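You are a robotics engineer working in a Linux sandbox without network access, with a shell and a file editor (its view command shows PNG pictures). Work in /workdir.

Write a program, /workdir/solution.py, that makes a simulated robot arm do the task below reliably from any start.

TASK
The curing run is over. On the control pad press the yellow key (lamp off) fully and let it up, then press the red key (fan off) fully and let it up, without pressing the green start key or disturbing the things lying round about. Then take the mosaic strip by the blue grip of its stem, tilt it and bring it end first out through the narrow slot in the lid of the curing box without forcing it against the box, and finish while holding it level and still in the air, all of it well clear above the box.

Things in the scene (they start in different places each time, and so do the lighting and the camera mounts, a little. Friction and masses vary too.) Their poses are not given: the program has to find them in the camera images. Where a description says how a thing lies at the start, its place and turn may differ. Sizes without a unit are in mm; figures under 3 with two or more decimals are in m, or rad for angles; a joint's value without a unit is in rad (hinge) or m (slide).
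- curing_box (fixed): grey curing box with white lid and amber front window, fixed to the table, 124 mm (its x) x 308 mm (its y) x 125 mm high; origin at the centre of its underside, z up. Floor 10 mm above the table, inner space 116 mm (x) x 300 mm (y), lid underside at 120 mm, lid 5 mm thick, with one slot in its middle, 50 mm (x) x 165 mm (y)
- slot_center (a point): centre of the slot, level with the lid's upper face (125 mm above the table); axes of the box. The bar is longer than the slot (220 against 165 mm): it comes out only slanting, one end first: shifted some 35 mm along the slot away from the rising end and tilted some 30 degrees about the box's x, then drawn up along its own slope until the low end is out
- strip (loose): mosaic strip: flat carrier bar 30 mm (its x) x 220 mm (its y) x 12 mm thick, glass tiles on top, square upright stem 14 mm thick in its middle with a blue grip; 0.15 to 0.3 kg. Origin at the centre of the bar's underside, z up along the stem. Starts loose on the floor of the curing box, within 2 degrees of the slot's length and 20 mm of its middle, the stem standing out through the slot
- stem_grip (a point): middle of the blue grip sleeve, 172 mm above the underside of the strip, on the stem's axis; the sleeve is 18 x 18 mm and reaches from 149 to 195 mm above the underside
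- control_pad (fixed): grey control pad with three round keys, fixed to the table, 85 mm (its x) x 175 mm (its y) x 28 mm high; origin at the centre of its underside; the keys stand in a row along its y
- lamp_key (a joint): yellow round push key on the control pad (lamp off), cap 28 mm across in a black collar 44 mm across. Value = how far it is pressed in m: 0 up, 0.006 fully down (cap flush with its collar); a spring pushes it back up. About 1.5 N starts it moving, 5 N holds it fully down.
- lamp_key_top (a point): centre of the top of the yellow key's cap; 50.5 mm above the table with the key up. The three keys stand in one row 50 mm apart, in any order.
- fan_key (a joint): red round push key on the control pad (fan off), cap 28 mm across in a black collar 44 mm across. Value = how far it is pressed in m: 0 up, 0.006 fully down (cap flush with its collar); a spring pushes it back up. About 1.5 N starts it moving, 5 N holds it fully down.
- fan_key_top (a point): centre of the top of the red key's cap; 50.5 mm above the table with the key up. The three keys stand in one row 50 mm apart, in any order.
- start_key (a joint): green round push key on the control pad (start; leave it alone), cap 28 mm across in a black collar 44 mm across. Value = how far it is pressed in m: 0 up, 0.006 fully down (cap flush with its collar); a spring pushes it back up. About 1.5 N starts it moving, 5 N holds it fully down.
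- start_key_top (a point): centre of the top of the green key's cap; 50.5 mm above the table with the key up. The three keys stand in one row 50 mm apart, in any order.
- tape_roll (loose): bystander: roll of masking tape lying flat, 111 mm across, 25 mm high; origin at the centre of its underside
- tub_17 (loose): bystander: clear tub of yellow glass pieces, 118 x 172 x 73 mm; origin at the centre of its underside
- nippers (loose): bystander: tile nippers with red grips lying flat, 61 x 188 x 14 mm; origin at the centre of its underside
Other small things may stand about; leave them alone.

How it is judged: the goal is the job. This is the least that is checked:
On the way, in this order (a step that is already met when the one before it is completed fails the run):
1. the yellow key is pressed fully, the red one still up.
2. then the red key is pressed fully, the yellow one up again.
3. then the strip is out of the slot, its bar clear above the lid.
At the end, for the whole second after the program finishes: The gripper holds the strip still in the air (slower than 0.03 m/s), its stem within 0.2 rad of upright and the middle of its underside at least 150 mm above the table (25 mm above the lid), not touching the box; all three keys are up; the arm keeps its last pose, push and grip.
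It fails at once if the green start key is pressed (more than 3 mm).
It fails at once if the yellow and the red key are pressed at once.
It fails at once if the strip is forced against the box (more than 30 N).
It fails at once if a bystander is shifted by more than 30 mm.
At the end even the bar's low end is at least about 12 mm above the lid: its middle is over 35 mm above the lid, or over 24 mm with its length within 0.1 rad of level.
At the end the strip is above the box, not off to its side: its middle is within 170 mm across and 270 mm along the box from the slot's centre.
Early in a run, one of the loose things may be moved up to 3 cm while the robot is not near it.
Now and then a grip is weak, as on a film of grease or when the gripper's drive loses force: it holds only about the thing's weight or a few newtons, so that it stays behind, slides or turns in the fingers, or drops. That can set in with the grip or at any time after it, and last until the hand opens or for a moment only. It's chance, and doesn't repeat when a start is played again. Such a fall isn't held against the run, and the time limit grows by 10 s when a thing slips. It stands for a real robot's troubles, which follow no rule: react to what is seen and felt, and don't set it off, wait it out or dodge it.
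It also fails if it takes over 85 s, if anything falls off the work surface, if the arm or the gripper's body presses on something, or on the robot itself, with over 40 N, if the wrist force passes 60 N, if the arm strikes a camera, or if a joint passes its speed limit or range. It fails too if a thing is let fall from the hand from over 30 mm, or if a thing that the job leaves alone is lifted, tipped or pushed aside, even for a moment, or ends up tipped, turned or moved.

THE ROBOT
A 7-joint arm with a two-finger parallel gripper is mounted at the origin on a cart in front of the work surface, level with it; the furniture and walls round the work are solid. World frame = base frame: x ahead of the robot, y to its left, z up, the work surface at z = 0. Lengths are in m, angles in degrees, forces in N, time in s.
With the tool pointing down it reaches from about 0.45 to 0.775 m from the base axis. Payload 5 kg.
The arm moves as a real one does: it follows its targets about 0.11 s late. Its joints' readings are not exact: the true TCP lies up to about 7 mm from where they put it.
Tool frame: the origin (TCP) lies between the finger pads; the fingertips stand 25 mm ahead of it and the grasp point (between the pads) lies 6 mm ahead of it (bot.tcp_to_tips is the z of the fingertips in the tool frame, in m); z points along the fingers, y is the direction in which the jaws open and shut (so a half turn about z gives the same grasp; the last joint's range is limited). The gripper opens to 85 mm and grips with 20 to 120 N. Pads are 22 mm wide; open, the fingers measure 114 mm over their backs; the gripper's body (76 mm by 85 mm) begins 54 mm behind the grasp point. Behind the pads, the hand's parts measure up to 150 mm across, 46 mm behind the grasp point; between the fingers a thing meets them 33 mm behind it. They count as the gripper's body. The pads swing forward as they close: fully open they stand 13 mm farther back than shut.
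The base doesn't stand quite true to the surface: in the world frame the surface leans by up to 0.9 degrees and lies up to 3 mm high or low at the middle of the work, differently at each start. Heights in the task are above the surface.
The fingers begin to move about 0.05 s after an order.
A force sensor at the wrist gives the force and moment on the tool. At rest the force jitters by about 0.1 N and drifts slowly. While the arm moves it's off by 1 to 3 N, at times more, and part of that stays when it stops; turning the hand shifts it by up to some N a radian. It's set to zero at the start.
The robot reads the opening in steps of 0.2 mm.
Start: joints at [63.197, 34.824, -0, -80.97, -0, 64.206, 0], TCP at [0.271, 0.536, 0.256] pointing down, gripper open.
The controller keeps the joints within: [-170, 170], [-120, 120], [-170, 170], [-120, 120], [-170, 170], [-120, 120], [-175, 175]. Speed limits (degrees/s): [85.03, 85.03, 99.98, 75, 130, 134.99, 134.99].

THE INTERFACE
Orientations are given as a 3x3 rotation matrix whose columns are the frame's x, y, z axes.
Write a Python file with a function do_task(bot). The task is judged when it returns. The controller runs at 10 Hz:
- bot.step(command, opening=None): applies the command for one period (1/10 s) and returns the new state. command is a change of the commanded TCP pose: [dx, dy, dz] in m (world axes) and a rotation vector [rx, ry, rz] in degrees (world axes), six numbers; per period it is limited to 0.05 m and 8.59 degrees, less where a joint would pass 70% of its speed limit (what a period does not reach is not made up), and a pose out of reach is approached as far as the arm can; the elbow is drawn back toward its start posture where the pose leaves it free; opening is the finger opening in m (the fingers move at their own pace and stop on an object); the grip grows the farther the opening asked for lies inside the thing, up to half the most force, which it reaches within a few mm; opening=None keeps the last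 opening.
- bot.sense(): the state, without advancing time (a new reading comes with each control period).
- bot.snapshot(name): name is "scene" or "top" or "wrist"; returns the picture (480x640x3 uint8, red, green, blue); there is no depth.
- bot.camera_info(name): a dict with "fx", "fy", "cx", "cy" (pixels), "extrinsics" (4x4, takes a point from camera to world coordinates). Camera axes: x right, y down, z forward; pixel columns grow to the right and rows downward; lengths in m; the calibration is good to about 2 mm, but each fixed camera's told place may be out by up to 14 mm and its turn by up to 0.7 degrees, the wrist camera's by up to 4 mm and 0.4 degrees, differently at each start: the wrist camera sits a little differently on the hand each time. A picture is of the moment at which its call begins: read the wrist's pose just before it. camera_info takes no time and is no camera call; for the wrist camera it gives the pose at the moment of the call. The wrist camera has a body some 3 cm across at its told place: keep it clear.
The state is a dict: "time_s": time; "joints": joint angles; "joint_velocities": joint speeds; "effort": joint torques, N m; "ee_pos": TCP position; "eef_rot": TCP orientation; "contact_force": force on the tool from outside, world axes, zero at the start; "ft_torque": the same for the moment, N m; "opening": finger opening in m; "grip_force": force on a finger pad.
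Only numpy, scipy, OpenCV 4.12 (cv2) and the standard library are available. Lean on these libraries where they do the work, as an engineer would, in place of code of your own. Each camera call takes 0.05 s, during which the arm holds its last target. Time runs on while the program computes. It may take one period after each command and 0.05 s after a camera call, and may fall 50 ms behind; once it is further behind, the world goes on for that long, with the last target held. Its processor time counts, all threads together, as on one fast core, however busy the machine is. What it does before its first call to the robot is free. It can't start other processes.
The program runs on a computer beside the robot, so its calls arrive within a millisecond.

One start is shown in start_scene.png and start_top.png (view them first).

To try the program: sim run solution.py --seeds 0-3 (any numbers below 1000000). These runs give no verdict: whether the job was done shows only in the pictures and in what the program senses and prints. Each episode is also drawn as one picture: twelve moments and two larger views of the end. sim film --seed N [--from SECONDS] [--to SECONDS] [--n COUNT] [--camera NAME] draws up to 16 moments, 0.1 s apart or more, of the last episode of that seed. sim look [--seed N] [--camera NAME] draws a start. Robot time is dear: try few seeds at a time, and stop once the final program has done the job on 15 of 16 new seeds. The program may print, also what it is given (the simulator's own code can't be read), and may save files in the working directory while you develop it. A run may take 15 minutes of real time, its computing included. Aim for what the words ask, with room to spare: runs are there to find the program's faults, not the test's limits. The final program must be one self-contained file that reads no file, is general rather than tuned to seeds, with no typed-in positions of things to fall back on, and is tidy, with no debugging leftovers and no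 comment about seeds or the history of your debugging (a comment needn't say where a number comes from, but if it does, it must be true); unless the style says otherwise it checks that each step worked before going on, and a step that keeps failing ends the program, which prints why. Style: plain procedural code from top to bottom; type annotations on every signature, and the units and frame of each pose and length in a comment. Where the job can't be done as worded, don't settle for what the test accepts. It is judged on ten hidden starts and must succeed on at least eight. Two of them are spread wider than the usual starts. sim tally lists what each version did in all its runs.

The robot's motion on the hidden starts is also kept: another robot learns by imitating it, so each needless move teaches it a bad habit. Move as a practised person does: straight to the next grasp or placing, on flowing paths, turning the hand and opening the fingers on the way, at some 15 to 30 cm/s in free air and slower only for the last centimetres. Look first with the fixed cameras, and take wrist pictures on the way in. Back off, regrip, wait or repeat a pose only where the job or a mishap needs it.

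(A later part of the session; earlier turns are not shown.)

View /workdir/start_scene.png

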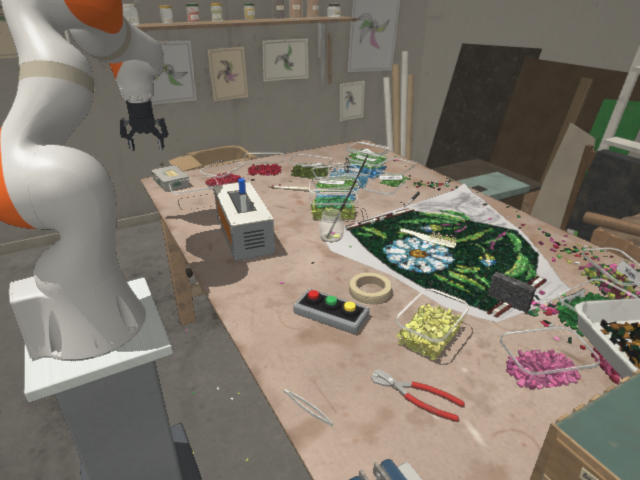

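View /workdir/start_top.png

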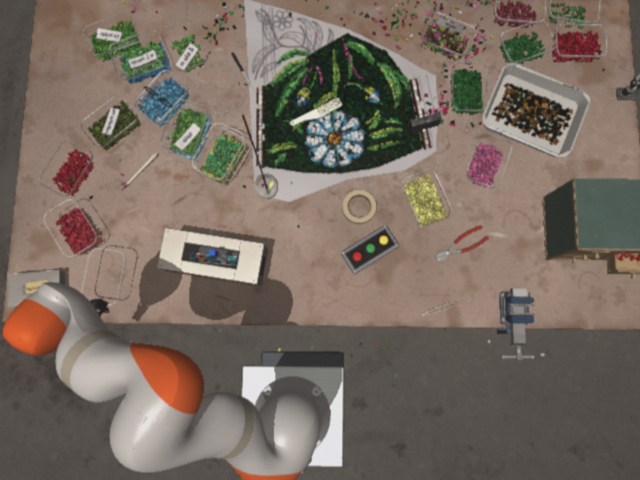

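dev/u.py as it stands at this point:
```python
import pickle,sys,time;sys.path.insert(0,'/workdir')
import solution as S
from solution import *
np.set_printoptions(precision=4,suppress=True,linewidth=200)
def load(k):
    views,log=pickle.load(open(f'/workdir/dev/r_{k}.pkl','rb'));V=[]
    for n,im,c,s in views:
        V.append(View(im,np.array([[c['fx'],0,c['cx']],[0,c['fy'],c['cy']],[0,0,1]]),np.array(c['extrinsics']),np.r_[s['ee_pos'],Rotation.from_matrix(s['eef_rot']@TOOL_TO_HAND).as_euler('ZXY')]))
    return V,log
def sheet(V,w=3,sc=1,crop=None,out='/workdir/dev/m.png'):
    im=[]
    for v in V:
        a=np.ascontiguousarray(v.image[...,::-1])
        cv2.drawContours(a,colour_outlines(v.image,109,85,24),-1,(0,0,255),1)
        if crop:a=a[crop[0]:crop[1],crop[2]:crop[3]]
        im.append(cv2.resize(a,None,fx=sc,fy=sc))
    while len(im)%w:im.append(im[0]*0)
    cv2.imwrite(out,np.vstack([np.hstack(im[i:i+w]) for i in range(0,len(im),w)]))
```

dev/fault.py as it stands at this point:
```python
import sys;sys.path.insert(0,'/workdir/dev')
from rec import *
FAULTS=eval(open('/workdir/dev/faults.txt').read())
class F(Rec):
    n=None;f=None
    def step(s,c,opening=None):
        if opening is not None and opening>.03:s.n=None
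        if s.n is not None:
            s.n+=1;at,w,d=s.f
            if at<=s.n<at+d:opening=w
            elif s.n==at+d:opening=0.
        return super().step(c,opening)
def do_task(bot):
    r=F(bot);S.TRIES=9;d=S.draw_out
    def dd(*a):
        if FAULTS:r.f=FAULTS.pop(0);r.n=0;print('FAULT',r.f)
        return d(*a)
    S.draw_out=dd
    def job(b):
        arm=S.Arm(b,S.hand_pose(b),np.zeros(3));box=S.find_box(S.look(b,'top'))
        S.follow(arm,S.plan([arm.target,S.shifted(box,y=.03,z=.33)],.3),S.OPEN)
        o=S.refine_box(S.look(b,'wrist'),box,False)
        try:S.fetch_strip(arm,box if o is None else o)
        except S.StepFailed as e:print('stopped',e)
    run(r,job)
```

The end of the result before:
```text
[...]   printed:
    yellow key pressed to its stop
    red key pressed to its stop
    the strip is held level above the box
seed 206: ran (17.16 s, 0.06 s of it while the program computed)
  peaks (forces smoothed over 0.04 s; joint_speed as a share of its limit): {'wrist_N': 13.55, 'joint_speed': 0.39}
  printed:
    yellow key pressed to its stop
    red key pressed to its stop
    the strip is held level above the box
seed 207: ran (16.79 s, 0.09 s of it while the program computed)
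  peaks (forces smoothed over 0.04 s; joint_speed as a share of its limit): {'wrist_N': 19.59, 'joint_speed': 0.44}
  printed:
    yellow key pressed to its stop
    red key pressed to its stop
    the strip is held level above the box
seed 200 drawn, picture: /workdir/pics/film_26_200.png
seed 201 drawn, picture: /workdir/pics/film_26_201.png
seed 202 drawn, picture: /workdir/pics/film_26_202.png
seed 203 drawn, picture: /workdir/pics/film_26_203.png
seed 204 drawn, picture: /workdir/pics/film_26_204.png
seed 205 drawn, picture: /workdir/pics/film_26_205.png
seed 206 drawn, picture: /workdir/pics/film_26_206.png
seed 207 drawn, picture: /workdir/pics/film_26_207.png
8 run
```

```bash
cd /workdir; sim run solution.py --seeds 208-215 | grep -v 'key pressed to\|printed:'; cd pics; python3 -c "
import cv2,glob,numpy as np
im=[cv2.resize(cv2.imread(sorted(glob.glob(f'film_*_{s}.png'))[-1])[675:],(600,225),interpolation=cv2.INTER_AREA) for s in range(200,216)]
im+=[im[0]*0]*2
cv2.imwrite('m.png',np.vstack([np.hstack(im[i:i+3]) for i in range(0,18,3)]))"
```

View /workdir/pics/m.png

```text
seed 208: ran (17.43 s, 0.08 s of it while the program computed)
  peaks (forces smoothed over 0.04 s; joint_speed as a share of its limit): {'wrist_N': 19.31, 'joint_speed': 0.41}
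    the strip is held level above the box
seed 209: ran (17.57 s, 0.07 s of it while the program computed)
  peaks (forces smoothed over 0.04 s; joint_speed as a share of its limit): {'wrist_N': 16.21, 'joint_speed': 0.49}
    the strip is held level above the box
seed 210: ran (22.02 s, 0.12 s of it while the program computed)
  peaks (forces smoothed over 0.04 s; joint_speed as a share of its limit): {'wrist_N': 44.95, 'joint_speed': 0.47}
    the strip slipped
    the strip is held level above the box
seed 211: ran (17.16 s, 0.06 s of it while the program computed)
  peaks (forces smoothed over 0.04 s; joint_speed as a share of its limit): {'wrist_N': 17.98, 'joint_speed': 0.42}
    the strip is held level above the box
seed 212: ran (16.97 s, 0.07 s of it while the program computed)
  peaks (forces smoothed over 0.04 s; joint_speed as a share of its limit): {'wrist_N': 15.87, 'joint_speed': 0.45}
    the strip is held level above the box
seed 213: ran (18.07 s, 0.07 s of it while the program computed)
  peaks (forces smoothed over 0.04 s; joint_speed as a share of its limit): {'wrist_N': 11.57, 'joint_speed': 0.43}
    the strip is held level above the box
seed 214: ran (17.07 s, 0.07 s of it while the program computed)
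  peaks (forces smoothed over 0.04 s; joint_speed as a share of its limit): {'wrist_N': 15.89, 'joint_speed': 0.42}
    the strip is held level above the box
seed 215: ran (20.27 s, 0.07 s of it while the program computed)
  peaks (forces smoothed over 0.04 s; joint_speed as a share of its limit): {'wrist_N': 13.31, 'joint_speed': 0.44}
    the strip slipped
    the strip is held level above the box
seed 208 drawn, picture: /workdir/pics/film_34_208.png
seed 209 drawn, picture: /workdir/pics/film_34_209.png
seed 210 drawn, picture: /workdir/pics/film_34_210.png
seed 211 drawn, picture: /workdir/pics/film_34_211.png
seed 212 drawn, picture: /workdir/pics/film_34_212.png
seed 213 drawn, picture: /workdir/pics/film_34_213.png
seed 214 drawn, picture: /workdir/pics/film_34_214.png
seed 215 drawn, picture: /workdir/pics/film_34_215.png
8 run
```

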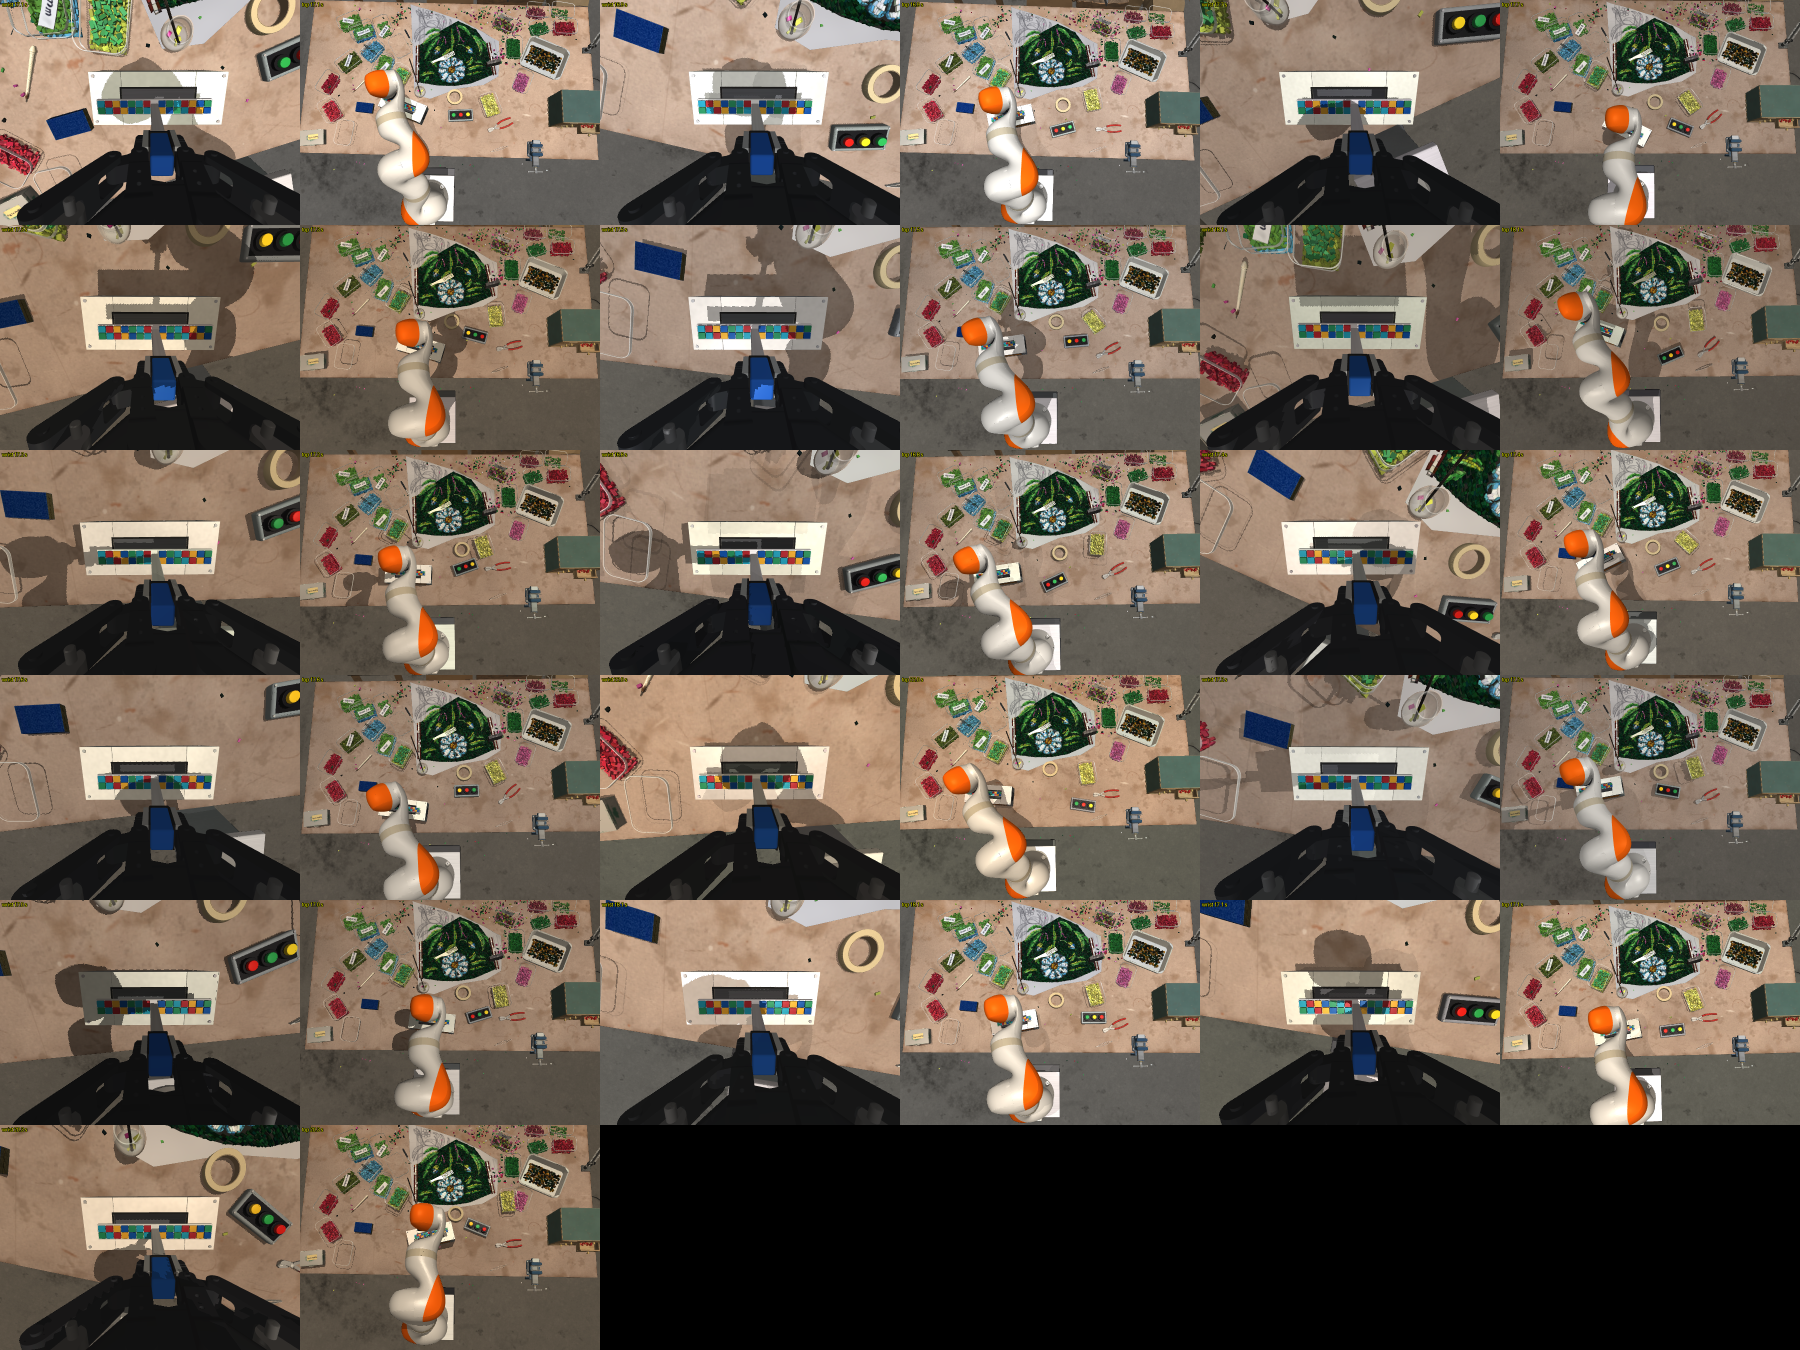

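```bash
cd /workdir; sim film --seed 210 --from 12 --to 16.5 --n 16 --camera wrist; sim film --seed 215 --from 11.5 --to 16 --n 16 --camera wrist
```

```text
picture: /workdir/pics/part_0_210.png
picture: /workdir/pics/part_1_215.png
```

View /workdir/pics/part_0_210.png

View /workdir/pics/part_1_215.png

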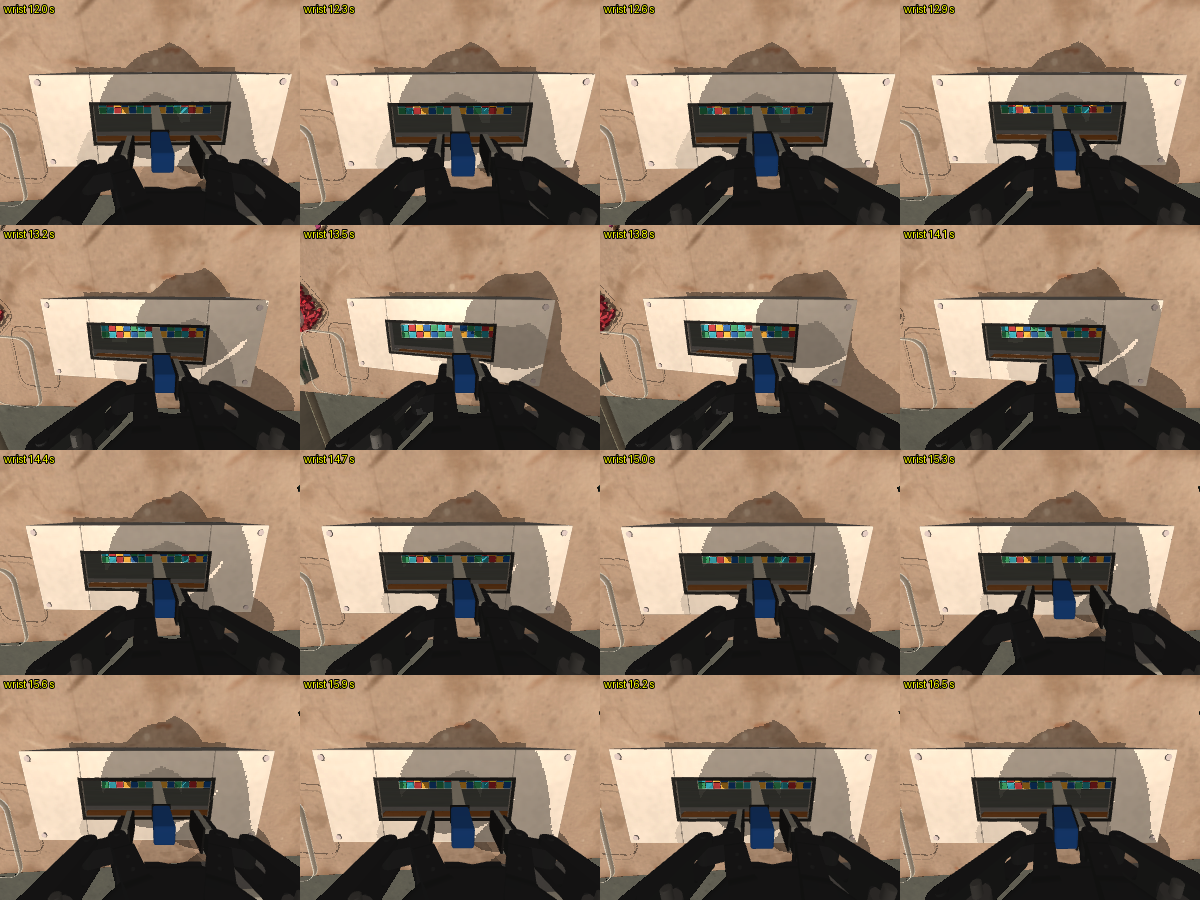

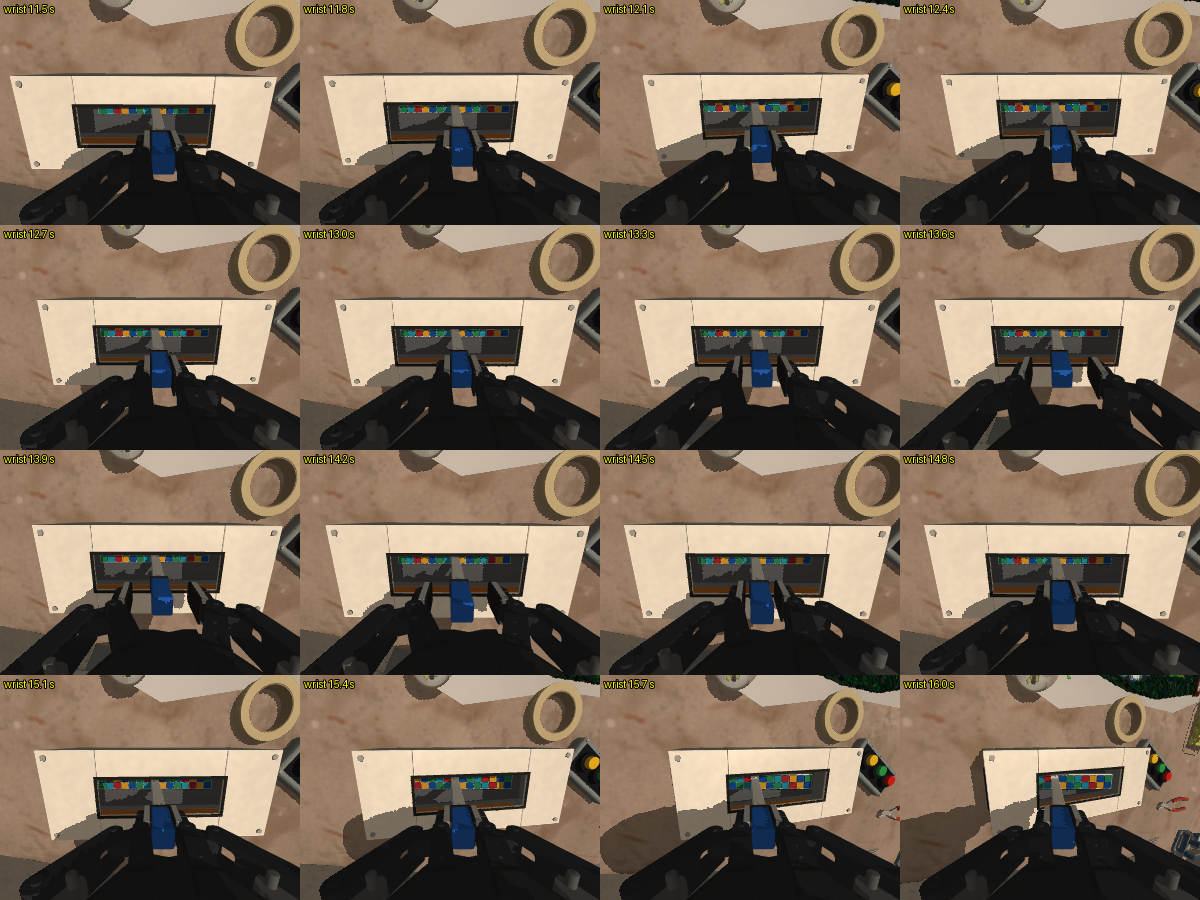

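```bash
cd /workdir; sim run dev/rec.py --seeds 210; cd dev; k=$(ls -t r_*.pkl | head -1 | sed 's/r_//;s/.pkl//'); python3 -c "
from u import *
V,log=load('$k')
for s,c,o in log:
    if 4.9<s['time_s']<9 or np.linalg.norm(s['contact_force'])>6 or 12<s['time_s']<13:print(round(s['time_s'],2),s['ee_pos'][2].round(4),c[2].round(4),s['contact_force'].round(1),round(s['grip_force']))
"
```

```text
seed 210: ran (18.1 s, 0.1 s of it while the program computed)
  peaks (forces smoothed over 0.04 s; joint_speed as a share of its limit): {'wrist_N': 18.7, 'joint_speed': 0.48}
  printed:
    0.15 pressing_yaw (-3, -3)
    yellow key pressed to its stop
    6.20 press_key 8.2
    red key pressed to its stop
    8.20 press_key 7.6
    12.10 approach [ 0.5045  0.2886 -0.0035 -0.0672 -0.0038 -0.0126] [-0.0019  0.0022  0.01   -0.0007 -0.     -0.0024] boxshift [ 0.0019  0.0099  0.0014 -0.0149]
    12.55 see_hold [-0.0004 -0.0031 -0.1761  0.001  -0.0001 -0.0025]
    16.40 carry None [ 0.    0.01  0.18 -0.    0.    0.  ] lagerr 0.0107
    the strip is held level above the box
    saved 265154
seed 210 drawn, picture: /workdir/pics/film_35_210.png
1 run
5.0 0.0921 -0.0035 [-0.4 -0.3 -0.5] 0
5.1 0.0882 -0.0022 [-0.3 -0.3 -0.6] 0
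5.2 0.0858 -0.0016 [-0.   0.  -0.1] 0
5.3 0.0841 -0.0016 [ 0.1 -0.4  0.1] 0
5.4 0.0825 -0.0016 [-0.  -0.4 -0.3] 0
5.5 0.0809 -0.0016 [-0.1 -0.4  0. ] 0
5.6 0.0793 -0.0016 [-0.4 -0.5  0.3] 0
5.7 0.0777 -0.0016 [-0.5 -0.2  2.2] 1
5.8 0.0761 -0.0016 [-0.9 -0.2  2.9] 1
5.9 0.0747 -0.0008 [-0.6 -0.6  3.4] 2
6.0 0.0737 -0.0006 [-0.9 -0.   4. ] 2
6.1 0.0731 -0.0004 [-0.8  0.1  4.8] 2
6.2 0.0728 -0.0004 [-2.4  1.3 13.3] 7
6.3 0.073 0.0029 [-1.3  0.5  4.5] 2
6.4 0.076 0.0085 [-0.8 -3.4  2.5] 1
6.5 0.0836 0.011 [-1.5 -1.5 -1.1] 0
6.6 0.0932 0.0071 [ 0.1 -1.3  0.1] 0
6.7 0.1002 0.002 [ 0.3 -0.9  0.3] 0
6.8 0.1023 -0.0034 [-0.1 -0.5  1.2] 0
6.9 0.0996 -0.0061 [-0.   0.2 -0. ] 0
7.0 0.0944 -0.0049 [-0.5  0.1  0.2] 0
7.1 0.0896 -0.0033 [-0.1  0.  -0.8] 0
7.2 0.0862 -0.002 [-0.1  0.4 -0.9] 0
7.3 0.084 -0.0016 [-0.5 -0.4 -0. ] 0
7.4 0.0823 -0.0016 [ 0.  -0.3  0.4] 0
7.5 0.0806 -0.0016 [ 0.3 -0.4 -0. ] 0
7.6 0.079 -0.0016 [-0.5 -0.1  0.3] 0
7.7 0.0775 -0.0016 [-0.6 -0.2  2.2] 1
7.8 0.0759 -0.0016 [-0.7 -0.4  2.8] 1
7.9 0.0744 -0.0014 [-0.9 -0.3  3.5] 2
8.0 0.0731 -0.0005 [-0.7 -0.6  4.5] 2
8.1 0.0725 -0.0004 [-1.1 -0.6  5.6] 3
8.2 0.0722 -0.0004 [-3.6  0.9 16.9] 9
8.3 0.0725 0.0034 [-1.5  0.6  4.4] 2
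8.4 0.0758 0.0085 [-0.9  0.   1.8] 1
8.5 0.0842 0.0148 [ 0.1  0.2 -1.7] 0
8.6 0.0986 0.0208 [-0.2  0.  -1.1] 0
8.7 0.119 0.0266 [-0.1 -1.  -1.1] 0
8.8 0.1446 0.0282 [ 0.  -1.3  0.1] 0
8.9 0.1714 0.0229 [-1.3  0.4  0.3] 0
12.1 0.1863 -0.0017 [-0.2 -0.6  0.3] 0
12.2 0.1848 0.0 [-0.1 -0.8 -0.5] 0
12.3 0.1845 0.0 [-0.2 -0.7  0.1] 0
12.4 0.1845 0.0 [-0.5  0.1  0.3] 0
12.5 0.1845 0.0 [-0.3 -0.7  1.9] 58
12.65 0.1849 0.0028 [-0.1 -0.4 -1.6] 58
12.75 0.1879 0.0072 [-0.5  0.9 -2.9] 58
12.9 0.1952 0.008 [-0.5  2.  -2.3] 58
```

```bash
cd /workdir/dev; cat > t13.py <<'E'
from u import *
V,_=load('265154');M=cv2.imread('../pics/part_0_210.png')[...,::-1];b=np.array([0.5045,0.2886,-0.0035,-0.0672,-0.0038,-0.0126])
def mat(p):T=np.eye(4);T[:3,:3]=rotation(p).as_matrix();T[:3,3]=p[:3];return T
mount=np.linalg.inv(mat(V[8].hand))@V[8].camera
P,N=lid_edges();H0=Hold(np.array([-0.0004,-0.0031,-0.1761,0.001,-0.0001,-0.0025]),None)
for i in range(16):
    im=cv2.resize(np.ascontiguousarray(M[i//4*225:i//4*225+225,i%4*300:i%4*300+300]),(640,480),interpolation=cv2.INTER_CUBIC)
    K=V[8].intrinsics.copy();K[:2,2]=319.5,239.5
    best=None
    for h in [V[8].hand]+[v.hand for v in V[9:13]]:
        v=View(im,K,mat(h)@mount,h);w=im.min(2).astype(float);bb=b.copy()
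        for reach in (.03,.015,.008,.004):
            st=np.linspace(-reach,reach,49)[:,None,None];L=project(v,transform(bb,P+st*N));pr=map_coordinates(w,[L[...,1],L[...,0]],order=1);e=L[np.argmax(-gaussian_filter1d(pr,1.5,axis=0,order=1),0),np.arange(len(P))]
            al=project(v,transform(bb,P+np.cross(N,[0,0,.001])))-L[24];ac=al[:,::-1]*[1,-1]/np.linalg.norm(al,axis=1,keepdims=True)
            f=least_squares(lambda p:((project(v,transform(p,P))-e)*ac).sum(1),bb,loss='cauchy',f_scale=250*reach);bb=f.x
        if best is None or f.cost<best[0]:best=(f.cost,compose(inverse(bb),h),v)
    v=best[2];_,sh=sleeve_near(v,H0.pose);q,e=fit_sleeve(v,sh,v.hand,lambda p:np.r_[p,H0.pose[3:]],H0.pose[:3],np.array([.001,.01,.03]))
    s=compose(best[1],np.r_[q,H0.pose[3:]]);print(round(12+.3*i,1),'hand',best[1][[1,2,4]],'inhand',q,round(e,1),'strip',s[[1,2,4]],'low',round(s[2]-.11*abs(s[4]),4))
E
python3 t13.py
```

```text
12.0 hand [0.0018 0.1952 0.0044] inhand [-0.0013 -0.0007 -0.1829] 0.7 strip [0.0019 0.0122 0.0043] low 0.0117
12.3 hand [0.0019 0.1902 0.004 ] inhand [-0.0009 -0.0006 -0.1778] 0.6 strip [0.002  0.0125 0.0039] low 0.012
12.6 hand [0.002  0.1904 0.0034] inhand [-0.0009 -0.0032 -0.1779] 0.6 strip [-0.0006  0.0124  0.0033] low 0.0121
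12.9 hand [-0.0037  0.2011  0.0274] inhand [-0.0015 -0.003  -0.1858] 0.7 strip [-0.0016  0.0154  0.0273] low 0.0124
13.2 hand [-0.0247  0.2217  0.1037] inhand [-0.0015 -0.003  -0.1891] 0.6 strip [-0.0081  0.0333  0.1036] low 0.0219
13.5 hand [-0.053   0.231   0.2168] inhand [-0.0014 -0.003  -0.189 ] 0.6 strip [-0.0153  0.0458  0.2167] low 0.022
13.8 hand [-0.046   0.2289  0.178 ] inhand [-0.0014 -0.003  -0.189 ] 0.6 strip [-0.0155  0.0424  0.1779] low 0.0229
14.1 hand [-0.0275  0.2205  0.0789] inhand [-0.0014 -0.003  -0.189 ] 0.6 strip [-0.0156  0.0319  0.0788] low 0.0232
14.4 hand [-0.0192  0.2096  0.0333] inhand [-0.0014 -0.003  -0.189 ] 0.6 strip [-0.0159  0.0207  0.0332] low 0.017
14.7 hand [-0.0164  0.2039  0.0178] inhand [-0.0014 -0.003  -0.189 ] 0.6 strip [-0.016   0.0149  0.0177] low 0.0129
15.0 hand [-0.0159  0.2026  0.0159] inhand [-0.0019 -0.003  -0.1895] 0.7 strip [-0.0159  0.0132  0.0158] low 0.0114
15.3 hand [-0.0124  0.2013 -0.0023] inhand [-0.002  -0.0027 -0.1883] 0.8 strip [-0.0156  0.013  -0.0024] low 0.0128
15.6 hand [-0.0151  0.2001  0.0089] inhand [-0.0017 -0.0025 -0.1867] 0.9 strip [-0.016   0.0134  0.0088] low 0.0124
15.9 hand [-0.0141  0.1943 -0.0087] inhand [-0.0011 -0.0009 -0.182 ] 0.7 strip [-0.0166  0.0123 -0.0088] low 0.0114
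16.2 hand [-0.0185  0.191   0.0069] inhand [ 0.     -0.     -0.1796] 0.8 strip [-0.0172  0.0113  0.0068] low 0.0106
16.5 hand [-0.0145  0.1917 -0.013 ] inhand [-0.     -0.0032 -0.1795] 0.7 strip [-0.0201  0.0123 -0.0131] low 0.0108
```

```bash
cd /workdir; echo "[(1,.0184,2),(1,.0183,3),(2,.0184,1),(1,.01815,3)]" > dev/faults.txt; sim run dev/fault.py --seeds 210 | cut -c1-170 | grep -v find_strip; cd dev;  python3 -c "
from u import *
V,log=load('265154')
for s,c,o in log:
    if np.linalg.norm(s['contact_force'])>6:print(round(s['time_s'],2),s['ee_pos'][2].round(4),c[2].round(4),s['contact_force'].round(1),round(s['grip_force']),o)
"
```

```text
seed 210: ran (9.05 s)
  peaks (forces smoothed over 0.04 s; joint_speed as a share of its limit): {'wrist_N': 3.84, 'joint_speed': 0.35}
  printed:
    2.40 refine_box None
    2.55 refine_box None
    2.80 refine_box None
    3.15 refine_box None
    3.15 approach [ 0.5     0.252   0.     -0.0524  0.      0.    ] None boxshift [0. 0. 0. 0.]
    no sound hold on the sleeve
    3.40 refine_box None
    4.95 refine_box None
    6.20 refine_box None
    7.75 refine_box None
    stopped the strip is not seen standing in or on the box, so it cannot be taken by its grip
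    saved 265154
seed 210 drawn, picture: /workdir/pics/film_36_210.png
1 run
```

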